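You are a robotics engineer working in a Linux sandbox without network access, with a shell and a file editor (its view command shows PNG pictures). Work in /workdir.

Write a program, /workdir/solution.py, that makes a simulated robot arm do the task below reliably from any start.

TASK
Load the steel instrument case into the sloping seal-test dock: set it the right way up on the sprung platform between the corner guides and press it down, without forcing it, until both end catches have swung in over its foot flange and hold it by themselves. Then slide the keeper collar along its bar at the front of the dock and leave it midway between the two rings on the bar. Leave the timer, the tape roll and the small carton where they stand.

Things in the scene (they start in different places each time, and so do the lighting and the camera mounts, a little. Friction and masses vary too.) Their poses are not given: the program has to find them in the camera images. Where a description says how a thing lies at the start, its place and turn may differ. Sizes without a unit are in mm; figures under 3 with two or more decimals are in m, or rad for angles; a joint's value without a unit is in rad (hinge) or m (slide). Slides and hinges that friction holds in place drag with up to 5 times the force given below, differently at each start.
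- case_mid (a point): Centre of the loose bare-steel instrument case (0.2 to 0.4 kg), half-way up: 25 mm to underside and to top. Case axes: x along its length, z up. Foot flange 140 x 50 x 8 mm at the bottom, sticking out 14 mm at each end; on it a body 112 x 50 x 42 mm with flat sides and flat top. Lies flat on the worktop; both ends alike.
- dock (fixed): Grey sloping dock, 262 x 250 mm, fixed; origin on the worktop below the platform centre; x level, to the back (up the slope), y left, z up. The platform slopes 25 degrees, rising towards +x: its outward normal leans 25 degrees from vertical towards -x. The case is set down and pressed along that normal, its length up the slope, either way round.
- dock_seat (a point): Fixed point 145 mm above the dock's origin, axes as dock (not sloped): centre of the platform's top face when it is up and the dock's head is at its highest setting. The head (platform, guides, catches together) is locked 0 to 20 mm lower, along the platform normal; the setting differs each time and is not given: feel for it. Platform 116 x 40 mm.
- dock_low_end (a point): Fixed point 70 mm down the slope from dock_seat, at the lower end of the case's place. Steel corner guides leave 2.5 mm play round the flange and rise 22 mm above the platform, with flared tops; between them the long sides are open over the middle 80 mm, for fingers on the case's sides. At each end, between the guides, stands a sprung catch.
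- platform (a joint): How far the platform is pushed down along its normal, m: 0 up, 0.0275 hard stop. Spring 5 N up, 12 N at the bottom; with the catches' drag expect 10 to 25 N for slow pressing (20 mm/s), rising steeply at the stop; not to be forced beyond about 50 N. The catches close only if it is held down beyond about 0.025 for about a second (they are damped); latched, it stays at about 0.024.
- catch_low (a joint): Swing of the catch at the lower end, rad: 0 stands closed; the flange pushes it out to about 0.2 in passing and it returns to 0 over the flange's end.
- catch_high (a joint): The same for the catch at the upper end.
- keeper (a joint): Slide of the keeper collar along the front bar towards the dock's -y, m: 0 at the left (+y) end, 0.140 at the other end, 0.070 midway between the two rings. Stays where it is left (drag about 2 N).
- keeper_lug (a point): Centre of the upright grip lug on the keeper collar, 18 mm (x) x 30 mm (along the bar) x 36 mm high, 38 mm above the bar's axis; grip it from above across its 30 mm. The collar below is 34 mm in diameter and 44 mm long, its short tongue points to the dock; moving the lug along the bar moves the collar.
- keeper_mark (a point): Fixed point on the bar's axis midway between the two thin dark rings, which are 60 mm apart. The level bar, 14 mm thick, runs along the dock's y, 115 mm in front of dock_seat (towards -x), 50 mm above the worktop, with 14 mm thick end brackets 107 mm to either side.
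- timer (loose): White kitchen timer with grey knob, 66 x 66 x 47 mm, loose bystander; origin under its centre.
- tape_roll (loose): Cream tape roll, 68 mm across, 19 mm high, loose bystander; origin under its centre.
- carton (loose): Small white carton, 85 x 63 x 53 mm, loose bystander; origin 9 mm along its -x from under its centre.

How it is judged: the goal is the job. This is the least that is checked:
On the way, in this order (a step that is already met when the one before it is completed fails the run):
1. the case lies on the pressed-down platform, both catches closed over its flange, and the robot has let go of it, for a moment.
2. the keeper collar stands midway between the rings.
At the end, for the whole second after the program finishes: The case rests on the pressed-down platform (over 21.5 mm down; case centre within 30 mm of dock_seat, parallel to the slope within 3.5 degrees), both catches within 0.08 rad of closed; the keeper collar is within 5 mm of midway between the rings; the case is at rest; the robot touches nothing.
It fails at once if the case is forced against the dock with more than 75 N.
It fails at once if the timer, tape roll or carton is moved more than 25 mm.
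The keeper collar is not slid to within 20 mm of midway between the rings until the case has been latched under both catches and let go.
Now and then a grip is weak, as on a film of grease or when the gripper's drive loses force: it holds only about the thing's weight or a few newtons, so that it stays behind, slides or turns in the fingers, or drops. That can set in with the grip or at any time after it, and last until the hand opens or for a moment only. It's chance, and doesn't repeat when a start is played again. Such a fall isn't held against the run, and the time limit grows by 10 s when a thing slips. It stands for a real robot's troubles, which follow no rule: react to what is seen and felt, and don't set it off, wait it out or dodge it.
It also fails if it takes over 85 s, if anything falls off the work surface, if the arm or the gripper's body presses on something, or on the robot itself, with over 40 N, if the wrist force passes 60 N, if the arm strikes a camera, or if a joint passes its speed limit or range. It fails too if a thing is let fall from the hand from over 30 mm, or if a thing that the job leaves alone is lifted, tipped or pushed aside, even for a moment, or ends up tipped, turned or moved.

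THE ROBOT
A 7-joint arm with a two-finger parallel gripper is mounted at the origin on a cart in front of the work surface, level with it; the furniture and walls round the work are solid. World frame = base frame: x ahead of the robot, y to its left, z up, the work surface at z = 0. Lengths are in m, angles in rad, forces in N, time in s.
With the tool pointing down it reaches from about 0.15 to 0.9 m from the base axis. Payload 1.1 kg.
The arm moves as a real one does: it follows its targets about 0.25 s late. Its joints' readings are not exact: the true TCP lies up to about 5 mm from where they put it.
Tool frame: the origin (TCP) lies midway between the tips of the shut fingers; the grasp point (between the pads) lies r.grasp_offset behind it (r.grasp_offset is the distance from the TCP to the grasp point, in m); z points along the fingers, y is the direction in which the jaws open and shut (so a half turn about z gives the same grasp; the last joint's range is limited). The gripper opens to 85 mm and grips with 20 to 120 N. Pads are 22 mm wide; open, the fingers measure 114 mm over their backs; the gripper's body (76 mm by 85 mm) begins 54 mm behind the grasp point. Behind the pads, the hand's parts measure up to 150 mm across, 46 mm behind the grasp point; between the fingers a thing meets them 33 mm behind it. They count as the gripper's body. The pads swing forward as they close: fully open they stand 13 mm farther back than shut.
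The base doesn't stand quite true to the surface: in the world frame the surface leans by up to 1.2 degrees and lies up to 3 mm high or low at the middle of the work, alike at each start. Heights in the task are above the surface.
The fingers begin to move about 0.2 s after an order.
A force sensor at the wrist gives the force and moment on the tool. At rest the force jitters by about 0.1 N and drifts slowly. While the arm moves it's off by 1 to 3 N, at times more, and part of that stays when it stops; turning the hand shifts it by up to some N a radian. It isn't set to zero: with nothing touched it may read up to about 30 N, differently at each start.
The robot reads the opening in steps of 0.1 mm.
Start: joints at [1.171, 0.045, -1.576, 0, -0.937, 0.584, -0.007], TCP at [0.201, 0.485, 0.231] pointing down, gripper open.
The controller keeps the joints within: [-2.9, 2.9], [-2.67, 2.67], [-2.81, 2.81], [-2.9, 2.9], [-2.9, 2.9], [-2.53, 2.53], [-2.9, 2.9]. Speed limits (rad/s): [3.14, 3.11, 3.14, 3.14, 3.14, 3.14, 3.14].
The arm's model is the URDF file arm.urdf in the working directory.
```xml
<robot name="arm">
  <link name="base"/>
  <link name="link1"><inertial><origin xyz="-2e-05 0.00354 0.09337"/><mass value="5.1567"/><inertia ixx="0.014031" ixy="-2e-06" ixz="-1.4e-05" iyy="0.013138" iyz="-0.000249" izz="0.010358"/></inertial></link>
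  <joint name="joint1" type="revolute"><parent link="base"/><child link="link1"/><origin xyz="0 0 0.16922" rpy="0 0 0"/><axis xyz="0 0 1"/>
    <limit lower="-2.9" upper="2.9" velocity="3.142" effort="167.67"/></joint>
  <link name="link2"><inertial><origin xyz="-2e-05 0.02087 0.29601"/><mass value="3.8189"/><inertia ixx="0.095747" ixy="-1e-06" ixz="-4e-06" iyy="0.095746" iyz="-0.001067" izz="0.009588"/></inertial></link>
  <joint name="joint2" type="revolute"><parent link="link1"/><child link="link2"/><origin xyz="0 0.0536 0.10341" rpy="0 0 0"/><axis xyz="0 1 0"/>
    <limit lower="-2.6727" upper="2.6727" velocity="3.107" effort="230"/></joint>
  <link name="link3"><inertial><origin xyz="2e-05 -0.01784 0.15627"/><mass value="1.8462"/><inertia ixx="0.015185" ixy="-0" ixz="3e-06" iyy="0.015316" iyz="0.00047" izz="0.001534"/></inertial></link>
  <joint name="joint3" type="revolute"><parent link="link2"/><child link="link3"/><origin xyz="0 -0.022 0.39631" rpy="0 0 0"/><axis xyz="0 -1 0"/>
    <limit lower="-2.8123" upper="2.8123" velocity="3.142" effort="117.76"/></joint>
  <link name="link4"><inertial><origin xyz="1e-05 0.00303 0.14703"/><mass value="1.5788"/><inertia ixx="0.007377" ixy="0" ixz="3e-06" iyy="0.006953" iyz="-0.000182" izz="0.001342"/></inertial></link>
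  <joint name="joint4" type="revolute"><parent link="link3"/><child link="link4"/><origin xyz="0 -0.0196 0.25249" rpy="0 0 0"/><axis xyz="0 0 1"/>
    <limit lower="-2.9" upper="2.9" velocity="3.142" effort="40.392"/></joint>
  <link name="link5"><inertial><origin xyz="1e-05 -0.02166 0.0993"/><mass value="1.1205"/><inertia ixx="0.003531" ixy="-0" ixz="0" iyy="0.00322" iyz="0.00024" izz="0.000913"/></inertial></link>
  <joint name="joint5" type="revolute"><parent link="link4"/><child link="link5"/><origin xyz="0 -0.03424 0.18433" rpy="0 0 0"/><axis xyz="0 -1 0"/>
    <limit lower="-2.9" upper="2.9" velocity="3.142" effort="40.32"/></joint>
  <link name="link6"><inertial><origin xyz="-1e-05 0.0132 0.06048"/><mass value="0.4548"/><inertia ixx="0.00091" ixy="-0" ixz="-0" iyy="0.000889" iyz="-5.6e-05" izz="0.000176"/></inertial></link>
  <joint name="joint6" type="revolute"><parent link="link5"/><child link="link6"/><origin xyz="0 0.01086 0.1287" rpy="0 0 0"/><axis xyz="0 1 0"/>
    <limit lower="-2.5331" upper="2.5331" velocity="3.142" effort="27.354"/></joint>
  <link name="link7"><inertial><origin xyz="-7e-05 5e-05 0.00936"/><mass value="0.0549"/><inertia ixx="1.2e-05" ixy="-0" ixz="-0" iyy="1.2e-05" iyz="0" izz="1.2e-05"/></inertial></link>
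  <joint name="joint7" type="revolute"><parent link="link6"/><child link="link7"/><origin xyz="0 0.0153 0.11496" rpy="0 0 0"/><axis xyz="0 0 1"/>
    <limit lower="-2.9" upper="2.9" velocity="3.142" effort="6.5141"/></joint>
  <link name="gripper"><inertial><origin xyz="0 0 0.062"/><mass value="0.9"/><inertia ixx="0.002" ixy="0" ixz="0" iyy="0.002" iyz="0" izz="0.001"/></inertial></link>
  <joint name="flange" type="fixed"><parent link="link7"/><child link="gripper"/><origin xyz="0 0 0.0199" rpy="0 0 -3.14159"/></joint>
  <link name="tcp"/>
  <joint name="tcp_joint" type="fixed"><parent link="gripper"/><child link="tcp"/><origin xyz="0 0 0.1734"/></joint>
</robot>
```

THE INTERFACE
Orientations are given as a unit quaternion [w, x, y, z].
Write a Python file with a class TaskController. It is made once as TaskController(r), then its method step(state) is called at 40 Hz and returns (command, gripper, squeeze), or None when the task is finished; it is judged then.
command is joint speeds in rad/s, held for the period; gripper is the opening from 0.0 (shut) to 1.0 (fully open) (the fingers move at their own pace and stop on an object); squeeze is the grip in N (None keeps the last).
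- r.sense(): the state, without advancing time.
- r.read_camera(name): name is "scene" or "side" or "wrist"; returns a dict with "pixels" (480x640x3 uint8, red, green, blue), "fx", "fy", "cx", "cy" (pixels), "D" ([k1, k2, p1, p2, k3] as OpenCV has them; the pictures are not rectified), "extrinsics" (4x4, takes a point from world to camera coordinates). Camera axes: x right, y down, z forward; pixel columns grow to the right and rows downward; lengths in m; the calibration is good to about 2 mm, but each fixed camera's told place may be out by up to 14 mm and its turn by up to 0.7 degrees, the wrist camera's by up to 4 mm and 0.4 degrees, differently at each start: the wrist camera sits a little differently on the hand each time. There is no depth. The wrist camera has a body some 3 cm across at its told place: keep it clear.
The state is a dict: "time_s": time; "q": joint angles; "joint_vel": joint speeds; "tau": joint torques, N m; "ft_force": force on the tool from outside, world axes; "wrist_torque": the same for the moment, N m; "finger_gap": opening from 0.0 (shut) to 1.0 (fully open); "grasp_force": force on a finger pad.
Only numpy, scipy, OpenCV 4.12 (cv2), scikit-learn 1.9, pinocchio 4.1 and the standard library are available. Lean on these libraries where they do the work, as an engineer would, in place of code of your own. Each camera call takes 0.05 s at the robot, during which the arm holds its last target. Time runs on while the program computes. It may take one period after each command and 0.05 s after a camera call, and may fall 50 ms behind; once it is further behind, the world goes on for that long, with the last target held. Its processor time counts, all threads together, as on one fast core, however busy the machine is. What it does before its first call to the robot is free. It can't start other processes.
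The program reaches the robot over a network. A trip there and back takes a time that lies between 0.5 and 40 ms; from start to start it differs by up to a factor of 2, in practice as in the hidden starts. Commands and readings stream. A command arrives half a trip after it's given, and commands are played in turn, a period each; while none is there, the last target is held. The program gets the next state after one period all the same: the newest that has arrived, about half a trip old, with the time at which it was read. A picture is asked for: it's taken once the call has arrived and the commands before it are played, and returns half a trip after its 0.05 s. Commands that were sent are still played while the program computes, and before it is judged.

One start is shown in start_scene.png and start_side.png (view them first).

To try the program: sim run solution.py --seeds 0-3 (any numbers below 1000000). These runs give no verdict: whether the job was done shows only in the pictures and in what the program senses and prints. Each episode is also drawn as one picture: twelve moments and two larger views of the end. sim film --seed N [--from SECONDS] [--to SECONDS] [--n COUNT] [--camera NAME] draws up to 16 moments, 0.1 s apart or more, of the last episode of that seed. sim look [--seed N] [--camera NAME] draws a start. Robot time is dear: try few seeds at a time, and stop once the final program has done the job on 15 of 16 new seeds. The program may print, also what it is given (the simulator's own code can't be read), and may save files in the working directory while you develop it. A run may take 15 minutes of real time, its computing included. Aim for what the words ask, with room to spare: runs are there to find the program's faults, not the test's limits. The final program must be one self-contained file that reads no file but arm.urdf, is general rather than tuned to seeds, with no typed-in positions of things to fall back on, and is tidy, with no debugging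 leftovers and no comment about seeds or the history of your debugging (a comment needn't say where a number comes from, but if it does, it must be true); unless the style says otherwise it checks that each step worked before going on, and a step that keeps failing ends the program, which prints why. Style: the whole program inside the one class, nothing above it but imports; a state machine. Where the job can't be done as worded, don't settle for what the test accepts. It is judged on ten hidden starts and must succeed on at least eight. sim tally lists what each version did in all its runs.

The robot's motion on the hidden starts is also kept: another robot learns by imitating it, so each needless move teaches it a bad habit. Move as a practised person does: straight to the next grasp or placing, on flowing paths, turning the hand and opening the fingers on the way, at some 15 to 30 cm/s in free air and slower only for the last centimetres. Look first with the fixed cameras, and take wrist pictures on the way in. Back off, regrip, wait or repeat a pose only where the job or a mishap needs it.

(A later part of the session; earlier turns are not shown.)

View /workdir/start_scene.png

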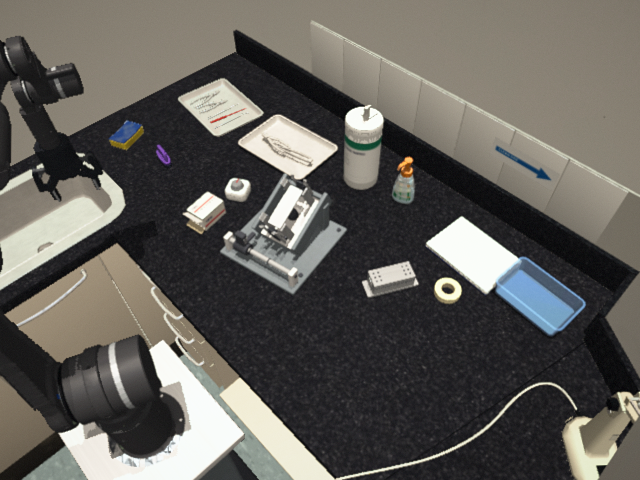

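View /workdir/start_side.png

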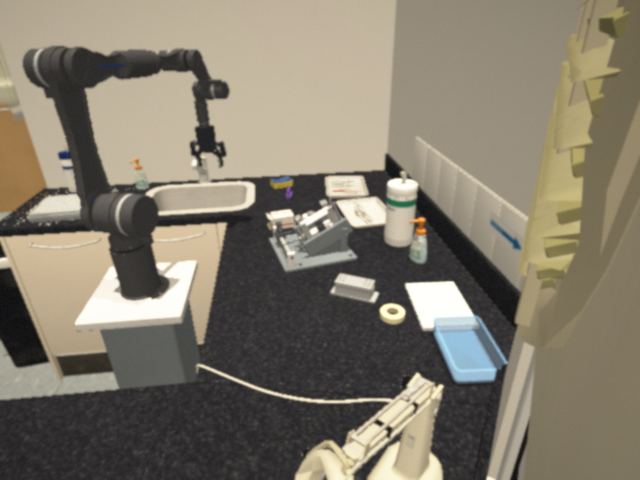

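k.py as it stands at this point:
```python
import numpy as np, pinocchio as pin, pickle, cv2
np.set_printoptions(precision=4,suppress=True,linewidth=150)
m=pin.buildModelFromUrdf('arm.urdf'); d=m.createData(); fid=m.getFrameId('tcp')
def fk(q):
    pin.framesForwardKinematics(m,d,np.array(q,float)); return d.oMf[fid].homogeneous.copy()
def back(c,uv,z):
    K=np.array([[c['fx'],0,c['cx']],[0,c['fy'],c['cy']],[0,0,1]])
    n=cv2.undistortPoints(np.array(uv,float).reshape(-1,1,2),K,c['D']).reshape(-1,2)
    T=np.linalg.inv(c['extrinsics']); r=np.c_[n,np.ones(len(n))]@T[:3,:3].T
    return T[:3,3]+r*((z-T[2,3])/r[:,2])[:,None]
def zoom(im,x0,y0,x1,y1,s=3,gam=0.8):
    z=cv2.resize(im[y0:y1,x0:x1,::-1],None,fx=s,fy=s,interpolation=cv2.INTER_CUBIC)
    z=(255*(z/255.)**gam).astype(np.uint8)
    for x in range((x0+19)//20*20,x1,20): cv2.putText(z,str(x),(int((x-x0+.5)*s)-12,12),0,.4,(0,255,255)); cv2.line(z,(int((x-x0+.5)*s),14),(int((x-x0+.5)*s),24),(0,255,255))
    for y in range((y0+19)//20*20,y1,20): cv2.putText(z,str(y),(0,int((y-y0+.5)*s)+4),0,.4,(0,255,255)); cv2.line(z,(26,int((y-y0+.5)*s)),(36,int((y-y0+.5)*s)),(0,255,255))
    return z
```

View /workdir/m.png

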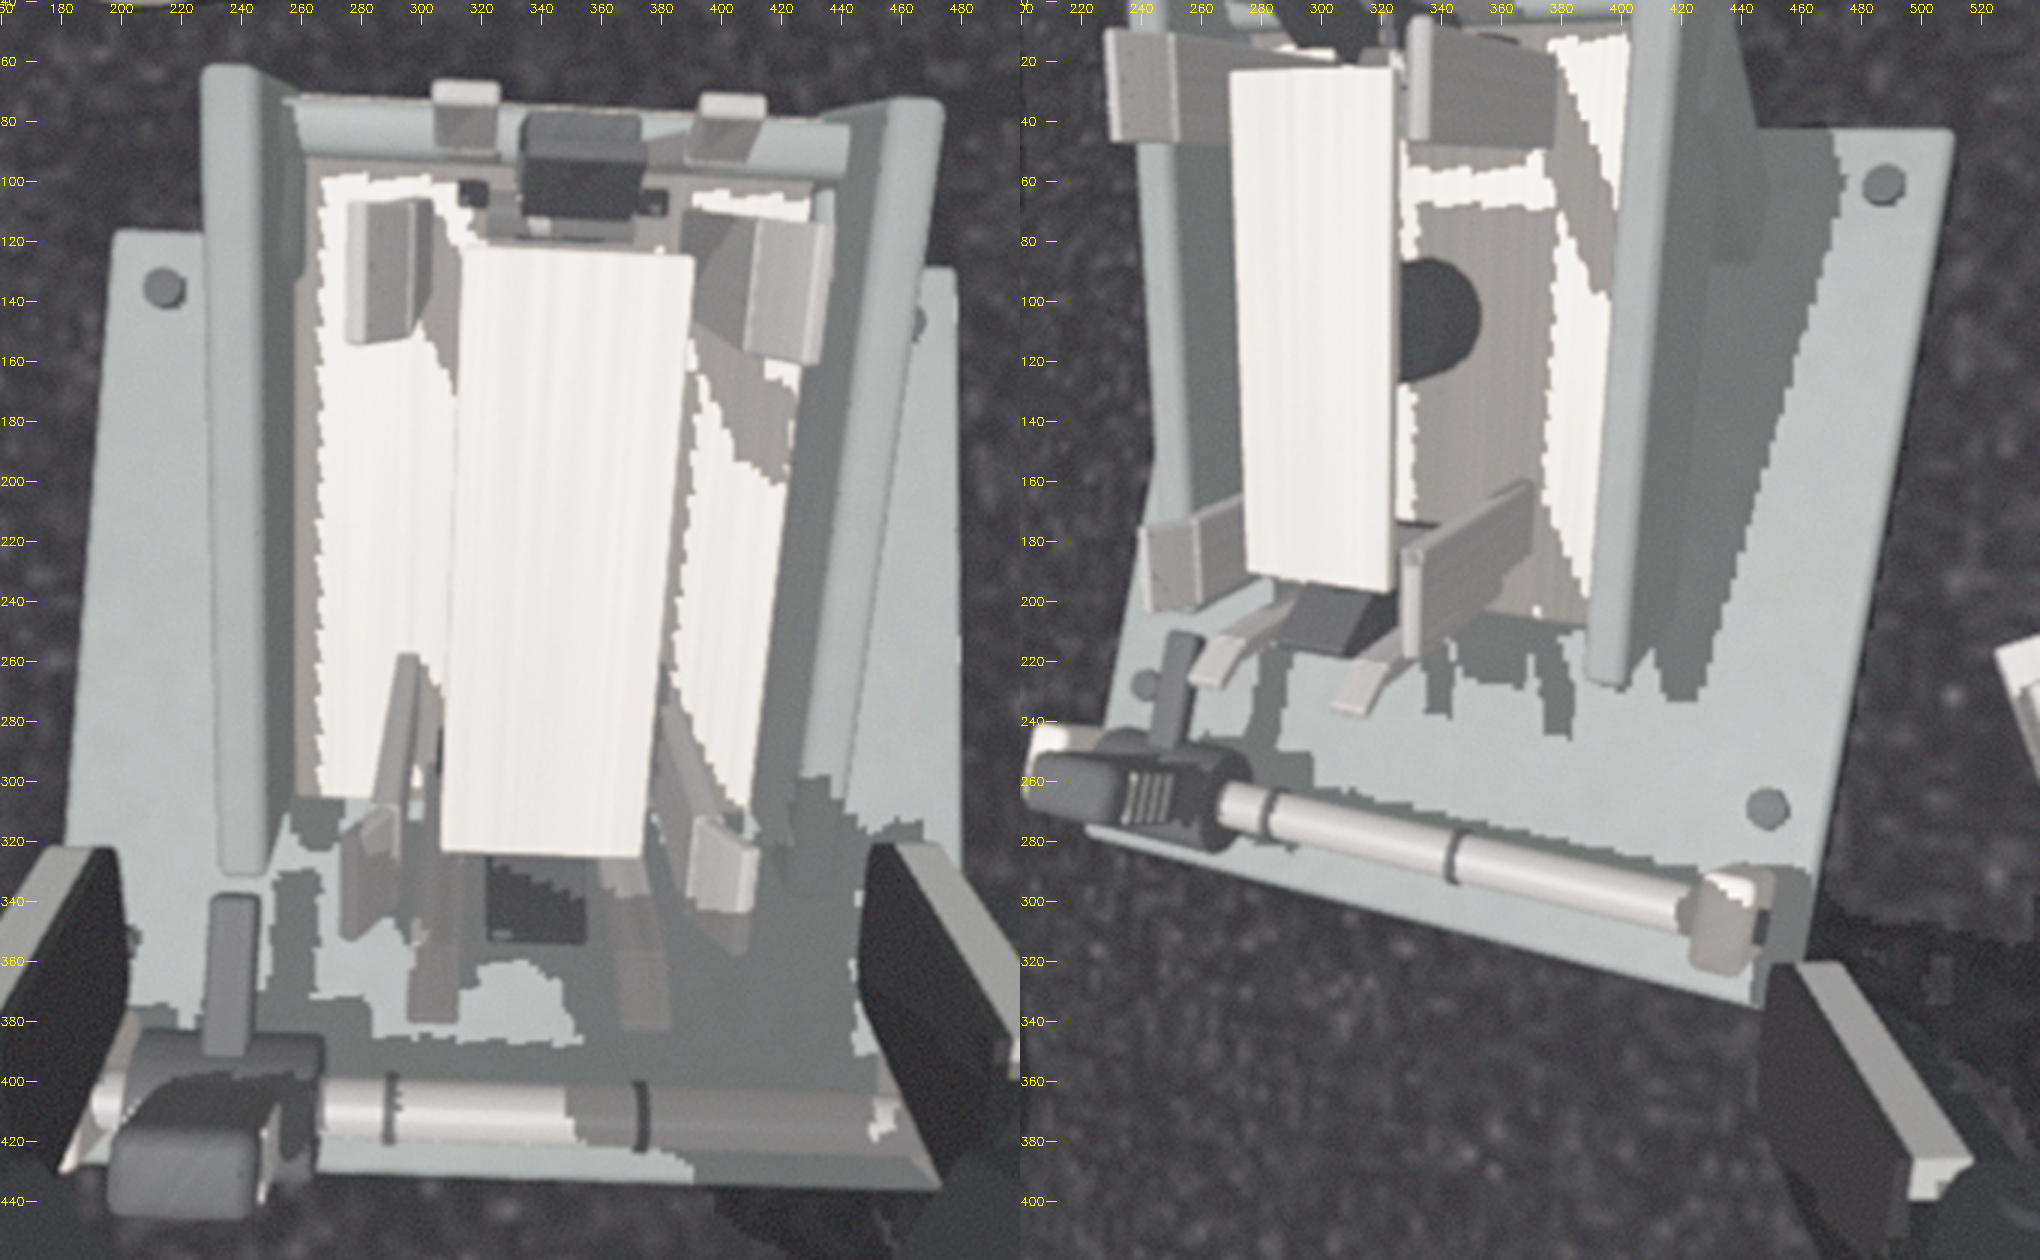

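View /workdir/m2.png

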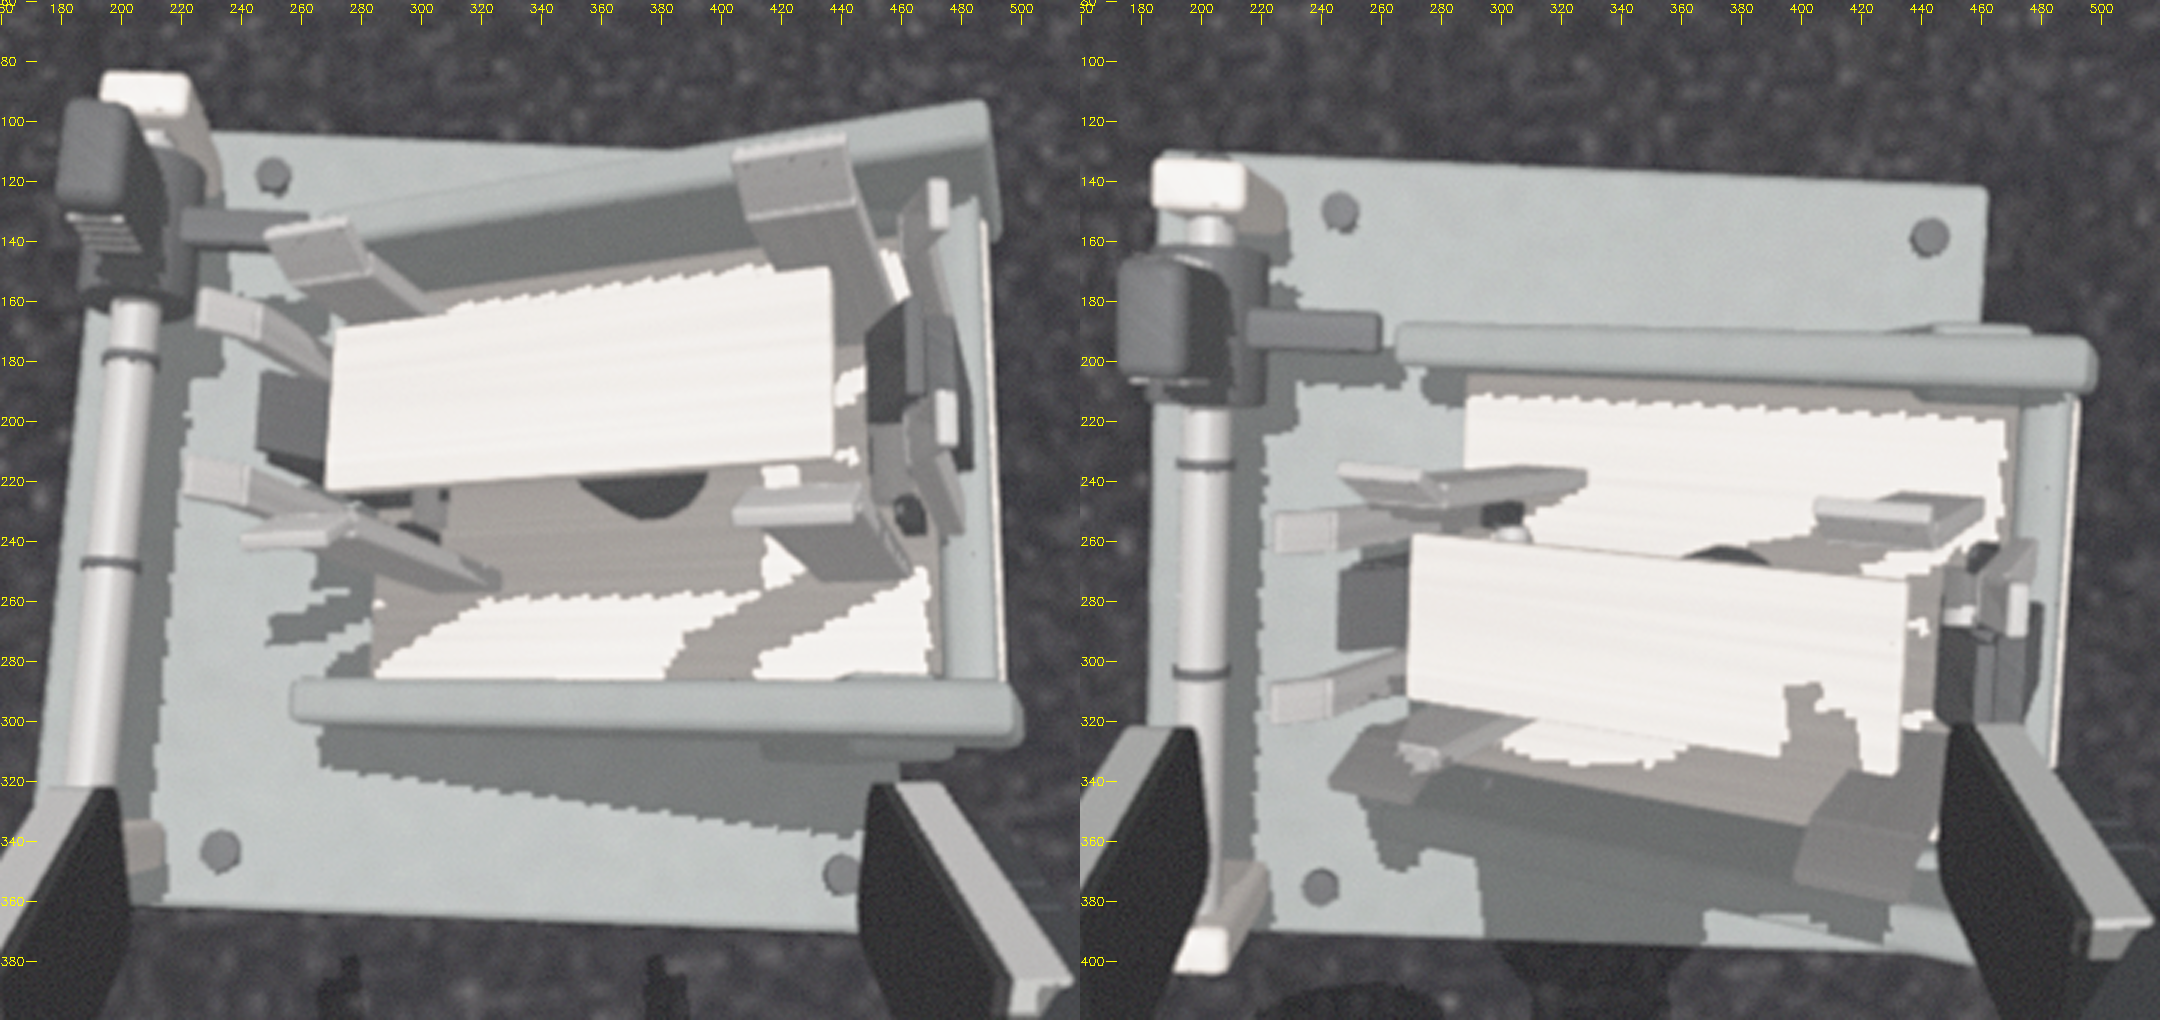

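```bash
cd /workdir; cat > ba.py <<'E'
from k import *
from scipy.optimize import least_squares
from scipy.spatial.transform import Rotation as Rot
f,P,L=pickle.load(open('d/survey0.pkl','rb'))
def Z(x0,y0,ox=0): return lambda X,Y:(x0+(X-ox+.5)/3-.5,y0+(Y+.5)/3-.5)
O={}
def add(i,z,**k):
    for n,v in k.items(): O.setdefault(n,[]).append((i,z(*v)))
add(10,Z(160,40),bBL=(164,288),pUL=(466,246),pUR=(694,256),pLL=(441,851),pLR=(641,857),rL=(390,1108),rR=(641,1116),cBL=(114,229),cBR=(957,268),cFR=(941,1188),kLB=(228,66),kRB=(918,99),kLF=(241,874),gUL=(466,82),gUR=(733,95),gLL=(432,1022),gLR=(645,1030),lug=(180,1172),tong=(235,895),sUL=(350,343),sUR=(818,364),sLR=(752,912),catL=(535,942))
add(13,Z(200,0,1020),bBR=(1883,184),bFR=(1767,808),pUL=(1230,71),pUR=(1393,67),pLL=(1247,571),pLR=(1389,592),rL=(1270,816),rR=(1455,857),cBR=(1955,129),cFR=(1762,1008),kRF=(1607,684),gLL=(1205,686),gLR=(1349,714),lug=(1068,785),tong=(1187,633),sUL=(1110,141),sLR=(1414,655),brR=(1722,923),catL=(1310,652))
add(20,Z(160,60),bFL=(273,174),bFR=(221,850),bBR=(842,874),pLL=(335,327),pLR=(326,490),pUL=(831,267),pUR=(834,456),rL=(131,357),rR=(110,564),brL=(145,91),lug=(92,152),gLL=(199,306),gLR=(185,477),gUL=(945,203),gUR=(955,417),kRF=(292,699),kRB=(1020,705),kLB=(985,118),sUR=(734,523),sUL=(733,148),sLR=(241,546),catL=(259,412))
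add(21,Z(160,80,1080),bFL=(1339,211),bBL=(1930,236),bFR=(1320,886),pLL=(1412,534),pLR=(1407,699),pUL=(1906,580),rL=(1205,464),rR=(1200,672),brL=(1199,182),brR=(1200,950),lug=(1152,313),cBL=(1988,186),kLF=(1397,342),kLB=(2094,364),tong=(1381,332),gLL=(1272,532),gLR=(1270,705),gUL=(2026,610),catL=(1338,608))
z=lambda ox,oy:(lambda X,Y:(X-ox,Y-oy))
add(7,z(0,0),bBL=(455,57.5),bFL=(353.5,215),bFR=(520,321),cBL=(451,33),cFL=(310,252))
add(8,z(640,0),bBL=(869,63.5),bFL=(866.5,247.5),bFR=(1072,256.5),cBL=(853,44),cBR=(1103,57),rL=(938.5,289),rR=(1001,291))
add(27,z(0,480),bBL=(220.5,574),bFL=(225,761.5),bFR=(431,768.5),cBL=(202,552),cBR=(475,565))
add(33,z(640,480),bFR=(839,687.5),cFR=(862,750),rR=(726,733),brR=(823,742))
add(11,z(640,480),bFL=(923,630),bFR=(1203,642),rL=(1031,684),rR=(1118,686),cFL=(901,703))
names=[n for n in O if len(O[n])>1]
def proj(c,X,dE=np.eye(4)):
    E=dE@c['extrinsics']; p=X@E[:3,:3].T+E[:3,3]; n=p[...,:2]/p[...,2:]; n=n*(1+c['D'][0]*(n**2).sum(-1,keepdims=True))
    return n*[c['fx'],c['fy']]+[c['cx'],c['cy']]
def se(x):
    T=np.eye(4);T[:3,:3]=Rot.from_rotvec(x[3:]).as_matrix();T[:3,3]=x[:3];return T
def res(x):
    dE=se(x[:6]); r=[x[:3]/.003,x[3:6]/.005]
    for j,n in enumerate(names):
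        for i,uv in O[n]: r.append(proj(P[i],x[6+3*j:9+3*j],dE)-uv)
    return np.concatenate(r)
s=least_squares(res,np.r_[np.zeros(6),np.tile([.63,.1,.05],len(names))],loss='soft_l1')
print(s.x[:6],np.std(s.fun))
X={n:s.x[6+3*j:9+3*j] for j,n in enumerate(names)}
ey=X['bBL']+X['bFL']-X['bBR']-X['bFR']; ex=X['bBL']-X['bFL']+X['bBR']-X['bFR']; ey/=np.linalg.norm(ey); ez=np.cross(ex,ey); ez/=np.linalg.norm(ez); R=np.c_[np.cross(ey,ez),ey,ez]
o=(X['rL']+X['rR'])/2-R@[-.115,0,.05]; print(R,o)
c,sn=np.cos(np.radians(25)),np.sin(np.radians(25))
for n in names:
    p=R.T@(X[n]-o)*1000; q=p-[0,0,145]; print(n,p.round(1),np.round([q[0]*c+q[2]*sn,q[1],-q[0]*sn+q[2]*c],1),np.round([np.linalg.norm(proj(P[i],X[n],se(s.x[:6]))-uv) for i,uv in O[n]],1))
for p in P: print(p['tag'],(np.linalg.inv(fk(p['st']['q']))@np.linalg.inv(p['extrinsics']))[:3,3], (fk(p['qc'])-fk(p['st']['q']))[:3,3],p['st']['ft_force'],p['st']['wrist_torque'])
E
python ba.py
```

```text
[ 0.002   0.0019 -0.0005 -0.0019 -0.0066  0.0086] 1.0818790036628154
[[ 0.988   0.1543 -0.0044]
 [-0.1543  0.988  -0.0091]
 [ 0.0029  0.0096  0.9999]] [0.6407 0.1053 0.0074]
bBL [ 99.  109.1   9.7] [  32.5  109.1 -164.5] [0.7 0.3 0.2 0.1 0.6]
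pUL [ 57.   20.1 156.2] [ 56.4  20.1 -14. ] [0.6 0.3 0.4 0.4]
pUR [ 57.4 -19.5 155.6] [ 56.5 -19.5 -14.7] [0.2 0.3 0.3]
pLL [-49.   19.9 109. ] [-59.6  19.9 -12. ] [0.3 0.4 0.4 0.4]
pLR [-48.6 -20.1 108.2] [-59.6 -20.1 -12.8] [0.3 0.4 0.4 0.5]
rL [-115.4   30.2   49.8] [-144.8   30.2  -37.5] [0.5 1.2 0.2 0.2 0.4 0.2]
rR [-114.6  -30.2   50.2] [-144.   -30.2  -37.5] [0.6 1.1 0.4 0.6 0.4 0.7 1.3]
cBL [117.1 125.7   7.3] [  47.9  125.7 -174.2] [0.7 0.2 0.3 0.2 0.6]
cBR [ 118.5 -124.     4.4] [  48.  -124.  -177.5] [0.6 0.3 0.1 0.3]
cFR [-143.6 -119.5    3.3] [-190.1 -119.5  -67.7] [0.2 3.3 5.1]
kLB [ 98.9  66.8 136.3] [ 86.   66.8 -49.7] [1.  1.1 2.4]
kRB [ 99.9 -65.4 136. ] [ 86.7 -65.4 -50.4] [1.  1.1]
kLF [-59.9  66.6  66. ] [-87.7  66.6 -46.3] [0.2 0.2]
gUL [ 70.1  20.2 186.8] [81.2 20.2  8.3] [0.6 1.  0.3]
gUR [ 70.4 -19.8 186.4] [ 81.3 -19.8   7.8] [0.4 0.5]
gLL [-79.9  20.  118.8] [-83.5  20.   10. ] [0.2 0.4 0.6 0.2]
gLR [-79.6 -20.4 118.3] [-83.4 -20.4   9.5] [0.6 0.2 0.5 0.6]
lug [-115.8   69.6   97.8] [-124.8   69.6    6.2] [0.1 0.9 1.  0.5]
tong [-66.4  69.8  52. ] [-99.5  69.8 -56.3] [0.5 0.2 0.4]
sUL [ 34.1  37.1 171.1] [42.  37.1  9.2] [0.3 0.6 0.6]
sUR [ 34.6 -37.1 171.1] [ 42.3 -37.1   9. ] [0.2 0.3]
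sLR [-62.9 -37.8 128. ] [-64.2 -37.8  11.2] [12.7  0.9  0.9]
catL [-66.7   0.1 103.4] [-78.    0.1  -9.5] [0.3 0.3 0.4 0.2]
bBR [  98.4 -107.6   11.1] [  32.6 -107.6 -162.9] [0.3 0.3]
bFR [ -85.5 -107.9    9.7] [-134.7 -107.9  -86.5] [0.3 0.4 0.3 0.6 0.  0.3 0.7 0.2]
kRF [-60.2 -66.   58.7] [-91.  -66.  -52.8] [0.6 0.6]
brR [-114.3 -107.6   59.8] [-139.6 -107.6  -28.9] [1.  4.6 0.2]
bFL [-86.1 108.3  11.1] [-134.7  108.3  -84.9] [0.4 0.4 0.3 0.9 0.1 0.2]
brL [-115.8  107.8   61.1] [-140.4  107.8  -27.1] [0. 0.]
cFL [-143.6  124.9   12.1] [-186.3  124.9  -59.7] [1.1 0.6]
mov [ 0.0799 -0.0018 -0.1417] [ 0.0144 -0.0107  0.0028] [  4.187    9.1447 -14.8575] [ 0.2314 -0.249  -0.092 ]
mov [ 0.0812 -0.0079 -0.141 ] [ 0.0314 -0.0224  0.0056] [  3.2783   8.6233 -14.7806] [ 0.2076 -0.2215 -0.0966]
mov [ 0.0805 -0.0119 -0.1404] [ 0.0425 -0.0304  0.0079] [  5.0511   9.8083 -15.2067] [ 0.1701 -0.1984 -0.0848]
mov [ 0.0797 -0.0136 -0.1418] [ 0.049  -0.0311  0.0117] [  3.8938   8.9526 -14.9637] [ 0.1358 -0.1571 -0.0725]
mov [ 0.0768 -0.013  -0.1398] [ 0.0469 -0.0283  0.009 ] [  5.5934   8.8949 -14.2758] [ 0.1118 -0.1106 -0.0482]
mov [ 0.076  -0.0102 -0.1412] [ 0.0356 -0.0208  0.0065] [  4.7958   9.4893 -14.1002] [ 0.084  -0.0583 -0.0324]
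mov [ 0.0766 -0.0056 -0.1419] [ 0.0178 -0.0118  0.0028] [  4.9865   8.6346 -14.8474] [ 0.0619 -0.0317 -0.029 ]
rest [ 0.0797  0.0004 -0.1425] [ 0.     -0.0003 -0.0007] [  4.8046   8.5502 -14.7984] [ 0.0725 -0.0013 -0.0244]
rest [ 0.0797  0.0004 -0.1425] [-0.0001 -0.0006 -0.0008] [  4.6535   8.3719 -14.8406] [0.1642 0.0782 0.0386]
rest [ 0.0799  0.0005 -0.1425] [-0.0005  0.0001 -0.0009] [  5.0241   8.4156 -14.4476] [0.1761 0.3761 0.1122]
rest [ 0.0798  0.0005 -0.1426] [-0.0004 -0.0002 -0.0014] [  4.9476   8.4291 -14.5645] [0.1765 0.3916 0.1182]
rest [ 0.0798  0.0006 -0.1425] [-0.0005  0.0002 -0.0008] [  4.9009   8.223  -14.9507] [ 0.1427 -0.1222 -0.0171]
rest [ 0.0798  0.0004 -0.1425] [-0.0005 -0.0006 -0.0005] [  5.0042   8.3801 -14.8718] [ 0.1509 -0.1206 -0.0125]
rest [ 0.0797  0.0004 -0.1424] [-0.0005 -0.0002 -0.0007] [  4.9183   8.4573 -14.6587] [-0.3594  0.3118  0.0278]
mov [ 0.0797  0.0009 -0.1433] [ 0.007  -0.0014 -0.0011] [  4.5095   8.5652 -14.3325] [-0.356   0.3341  0.0223]
mov [ 0.077   0.0013 -0.1437] [ 0.0147 -0.0024 -0.0013] [  4.3981   8.8728 -14.7327] [-0.3996  0.2649 -0.0023]
mov [ 0.0762  0.0007 -0.144 ] [ 0.0183 -0.0027 -0.0019] [  3.9214   8.193  -14.3933] [-0.4374  0.1768 -0.0598]
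mov [ 0.0765 -0.0001 -0.1436] [ 0.0171 -0.002  -0.0032] [  4.6952   9.2807 -14.1843] [-0.45    0.0394 -0.105 ]
mov [ 0.0783 -0.0005 -0.1433] [ 0.013  -0.0013 -0.0028] [  4.349    8.6139 -14.2976] [-0.4215 -0.0927 -0.1357]
mov [ 0.0794 -0.0001 -0.1429] [ 0.0051 -0.0004 -0.0018] [  4.3341   8.5929 -14.5011] [-0.3839 -0.1668 -0.1484]
rest [ 0.0798  0.0004 -0.1426] [-0.0001  0.     -0.0008] [  4.4536   8.8493 -14.524 ] [-0.3748 -0.1843 -0.1514]
rest [ 0.0796  0.0004 -0.1425] [-0.0004  0.0008 -0.0008] [  4.3919   8.7481 -14.5398] [-0.0759 -0.2272 -0.127 ]
mov [ 0.0795 -0.0008 -0.1428] [0.0021 0.0001 0.0015] [  4.4993   9.0665 -15.4038] [-0.0689 -0.2332 -0.1182]
mov [ 0.0786 -0.0032 -0.1427] [ 0.006  -0.0002  0.0068] [  4.5606   9.4302 -15.004 ] [-0.0426 -0.2008 -0.1144]
mov [ 0.0775 -0.0042 -0.1413] [ 0.0055 -0.0004  0.0037] [  4.5161   8.4325 -14.8841] [-0.0117 -0.1382 -0.0783]
mov [ 0.0773 -0.0038 -0.1423] [ 0.0047 -0.0005  0.0024] [  4.4874   9.264  -15.0878] [ 0.0451 -0.1166 -0.0638]
mov [ 0.0781 -0.002  -0.1423] [ 0.0006 -0.0007  0.0006] [  4.7599   7.8251 -14.9129] [ 0.1199 -0.1082 -0.0227]
rest [ 0.0798  0.0004 -0.1425] [-0.0005 -0.     -0.0009] [  5.0313   8.43   -14.7824] [ 0.1452 -0.1161 -0.0106]
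mov [ 0.0807 -0.0014 -0.1439] [-0.0111 -0.0191 -0.0051] [  5.1872   8.8088 -14.894 ] [ 0.1928 -0.1373 -0.0213]
mov [ 0.0832 -0.0072 -0.1444] [-0.022  -0.0355 -0.0109] [  5.0845   8.8339 -14.3407] [ 0.1717 -0.125  -0.0192]
mov [ 0.0842 -0.0093 -0.1451] [-0.026 -0.041 -0.013] [  4.1939   8.5658 -15.3963] [ 0.1823 -0.1171 -0.0088]
mov [ 0.0838 -0.0084 -0.145 ] [-0.0214 -0.0333 -0.0108] [  5.1995   9.2684 -14.4706] [ 0.1383 -0.1174 -0.0128]
mov [ 0.082  -0.0042 -0.1439] [-0.0083 -0.0124 -0.0044] [  4.7968   8.1975 -15.2343] [ 0.1324 -0.1099 -0.016 ]
rest [ 0.0798  0.0004 -0.1425] [-0.0006 -0.0001 -0.0007] [  4.9961   8.456  -14.6626] [ 0.1601 -0.1175 -0.0078]
rest [ 0.0798  0.0005 -0.1427] [-0.0007  0.0002 -0.0013] [  4.9379   8.4195 -14.6304] [ 0.161  -0.1168 -0.0136]
```

```bash
cd /workdir; cat > lag.py <<'E'
from k import *
from scipy.optimize import least_squares
from scipy import signal
f,P,L=pickle.load(open('d/survey0.pkl','rb'))
t=np.array([s['time_s'] for s,_ in L]); q=np.array([s['q'] for s,_ in L]); qc=np.array([c for _,c in L])
print(np.diff(t)[:40])
for i in range(105,200,3): print(round(t[i],3),((qc[i]-qc[105])*1000)[[0,1,2,6]],((q[i]-q[105])*1000)[[0,1,2,6]],L[i][0]['ft_force'])
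tt=np.arange(t[108],t[400],.005)
for j in (0,1,2,4,6):
    u=np.interp(tt,t,qc[:,j]);y=np.interp(tt,t,q[:,j])
    def r(x):
        o=signal.lsim(([1],[x[1],x[2],1]),np.interp(tt-x[0],tt,u)-u[0],tt-tt[0])[1]; return o+y[0]-y
    s=least_squares(r,[.05,.005,.15]);print(j,s.x,np.std(s.fun))
E
python lag.py; for s in 4 5 6 7 8 9 10 11 12 13 14 15; do sim look --seed $s; done;  python -c "
import cv2,numpy as np
a=[cv2.imread(f'pics/look_{i}.png') for i in range(6,18)] if 0 else None
"; ls pics
```

```text
[0.15   0.025  0.025  0.025  0.025  0.025  0.025  0.025  0.025  0.025  0.025  0.0917 0.025  0.025  0.025  0.025  0.025  0.025  0.025  0.025  0.025
 0.025  0.025  0.0916 0.025  0.025  0.025  0.025  0.025  0.025  0.025  0.025  0.025  0.025  0.025  0.0917 0.025  0.025  0.025  0.025 ]
3.217 [0. 0. 0. 0.] [0. 0. 0. 0.] [  4.8769   8.4804 -14.651 ]
3.292 [0. 0. 0. 0.] [-0.3279  0.1702  0.2854  0.0585] [  4.846    8.6481 -14.8414]
3.433 [-1.9452 -0.5002 -0.5034  3.9493] [-0.7617  0.3808  0.5631  0.1509] [  4.7989   8.641  -14.6696]
3.508 [-7.451  -1.8591 -1.8704 15.1017] [-1.0135  0.4046  0.5723  0.4798] [  4.8444   8.7868 -14.847 ]
3.583 [-16.0311  -3.8103  -3.8317  32.4054] [-1.9206  0.3997  0.5454  2.6556] [  4.698    8.7669 -14.7781]
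3.658 [-27.2032  -6.0497  -6.0811  54.8041] [-4.6188  0.4123  0.5702  8.4373] [  4.4727   8.7329 -15.0307]
3.733 [-40.4824  -8.2731  -8.3138  81.2434] [-9.683   0.3922  0.598  18.8871] [  4.7058   8.8592 -14.716 ]
3.808 [-55.3761 -10.2076 -10.2581 110.6766] [-17.2995   0.4316   0.5895  34.1389] [  4.9908   8.9068 -14.9962]
3.883 [-71.3807 -11.6359 -11.6992 142.0674] [-27.398   -0.5074  -0.2941  53.9347] [  5.4258   8.834  -14.8667]
3.958 [-87.9807 -12.4149 -12.4959 174.3921] [-39.6208  -2.8601  -2.8015  77.5918] [  4.6178   9.2541 -15.0336]
4.033 [-104.6494  -12.4863  -12.5908  206.6387] [-53.4144  -4.9998  -4.8362 104.3604] [  4.3655   8.9725 -14.1629]
4.108 [-120.8512  -11.8807  -12.0133  237.8053] [-68.3168  -6.508   -6.1823 133.3669] [  5.3496   8.4167 -14.3441]
4.183 [-136.045   -10.7138  -10.8768  266.8972] [-84.0751  -7.4095  -7.0941 163.6372] [  5.2159   7.4349 -14.5745]
4.258 [-149.6871   -9.1761   -9.3681  292.924 ] [-100.0621   -7.7082   -7.3599  194.301 ] [  5.0771   7.8218 -13.9954]
4.333 [-161.2343   -7.5143   -7.7308  314.8961] [-115.7633   -7.6912   -7.4086  224.2172] [  4.6175   8.4303 -14.6974]
4.408 [-170.1459   -6.0071   -6.2415  331.8228] [-130.6839   -7.7085   -7.4098  252.4966] [  4.3271   9.1177 -14.5452]
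4.483 [-175.8844   -4.9332   -5.1784  342.7105] [-144.2877   -7.6824   -7.3646  278.1353] [  4.9522   8.6791 -15.2455]
4.558 [-177.9154   -4.5337   -4.7825  346.5621] [-156.0016   -7.6831   -7.3728  300.2113] [  5.4962   9.     -15.2272]
4.633 [-177.9154   -4.5337   -4.7825  346.5621] [-165.1312   -7.6934   -7.4118  317.5629] [  5.4356   8.2422 -14.9142]
4.708 [-177.9154   -4.5337   -4.7825  346.5621] [-171.3083   -7.5971   -7.3915  329.5502] [  4.817    7.7268 -14.387 ]
4.783 [-177.9154   -4.5337   -4.7825  346.5621] [-174.781    -6.8292   -7.1332  337.0728] [  4.7841   7.9901 -14.8945]
4.858 [-177.9154   -4.5337   -4.7825  346.5621] [-176.5991   -5.9173   -6.2501  341.4087] [  5.0878   8.1231 -14.841 ]
4.933 [-177.9154   -4.5337   -4.7825  346.5621] [-177.4905   -5.2273   -5.4887  343.8706] [  5.1328   8.6263 -14.7053]
5.008 [-177.9154   -4.5337   -4.7825  346.5621] [-177.9595   -4.7171   -4.9356  345.2409] [  5.037    8.3083 -14.8045]
5.15 [-177.7782   -4.897    -5.368   346.7301] [-178.476    -4.1928   -4.4487  346.3104] [  4.7079   8.3489 -14.9013]
5.225 [-175.8224  -10.0412  -13.6693  349.1429] [-178.6644   -4.1062   -4.3036  346.5532] [  4.9719   8.3129 -14.7462]
5.3 [-171.7921  -20.4355  -30.5138  354.2171] [-178.6817   -4.1219   -4.3016  346.922 ] [  5.0014   8.4099 -14.8032]
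5.375 [-165.9685  -34.9797  -54.2521  361.7903] [-178.7064   -4.17     -4.5185  348.175 ] [  4.7268   8.5953 -14.1   ]
5.45 [-158.6209  -52.5613  -83.2339  371.7478] [-178.3448   -6.9913  -11.4341  350.9648] [  5.036    8.17   -14.3967]
5.525 [-150.0316  -72.081  -115.8187  383.952 ] [-175.4104  -15.9214  -27.6487  355.7248] [  5.0551   8.0611 -14.2401]
5.6 [-140.5171  -92.4762 -150.385   398.1753] [-169.8621  -29.8297  -50.0434  362.5945] [  4.9751   8.4082 -14.3445]
5.675 [-130.4476 -112.7416 -185.336   414.0331] [-162.7219  -46.5816  -76.4403  371.6079] [  5.3674   8.3914 -14.1468]
0 [0.14   0.0002 0.1164] 0.0010181900657499144
1 [0.15  0.    0.111] 0.001520071207374666
2 [0.139  0.     0.1224] 0.0015218965497143695
4 [0.13   0.     0.1374] 0.0012482786928787867
6 [0.0549 0.0102 0.1998] 0.00024744653036749093
picture: /workdir/pics/look_6.png
picture: /workdir/pics/look_7.png
picture: /workdir/pics/look_8.png
picture: /workdir/pics/look_9.png
picture: /workdir/pics/look_10.png
picture: /workdir/pics/look_11.png
picture: /workdir/pics/look_12.png
picture: /workdir/pics/look_13.png
picture: /workdir/pics/look_14.png
picture: /workdir/pics/look_15.png
picture: /workdir/pics/look_16.png
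picture: /workdir/pics/look_17.png
film_2_0.png
look_1.png
look_10.png
look_11.png
look_12.png
look_13.png
look_14.png
look_15.png
look_16.png
look_17.png
look_2.png
look_3.png
look_4.png
look_5.png
look_6.png
look_7.png
look_8.png
look_9.png
scipy/signal/_ltisys.py:1970: RuntimeWarning: overflow encountered in matmul
  xout[i] = xout[i-1] @ Ad + U[i-1] @ Bd0 + U[i] @ Bd1
scipy/signal/_ltisys.py:1972: RuntimeWarning: overflow encountered in matmul
  yout = squeeze(xout @ C.T) + squeeze(U @ D.T)
scipy/signal/_ltisys.py:1972: RuntimeWarning: invalid value encountered in matmul
  yout = squeeze(xout @ C.T) + squeeze(U @ D.T)
scipy/linalg/_matfuncs.py:389: RuntimeWarning: overflow encountered in matmul
  eAw = eAw @ eAw
scipy/signal/_ltisys.py:1968: RuntimeWarning: invalid value encountered in subtract
  Bd0 = expMT[n_states:n_states + n_inputs, :n_states] - Bd1
scipy/signal/_ltisys.py:1970: RuntimeWarning: invalid value encountered in matmul
  xout[i] = xout[i-1] @ Ad + U[i-1] @ Bd0 + U[i] @ Bd1
scipy/optimize/_lsq/trf.py:527: RuntimeWarning: overflow encountered in dot
  cost_new = 0.5 * np.dot(f_new, f_new)
scipy/linalg/_matfuncs.py:389: RuntimeWarning: invalid value encountered in matmul
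  eAw = eAw @ eAw
```

```bash
cd /workdir; python -c "
import cv2,numpy as np
a=[cv2.imread(f'pics/look_{i}.png')[80:,100:600] for i in range(6,18)]
cv2.imwrite('m.png',np.vstack([np.hstack(a[i:i+4]) for i in (0,4,8)]))"
```

View /workdir/m.png

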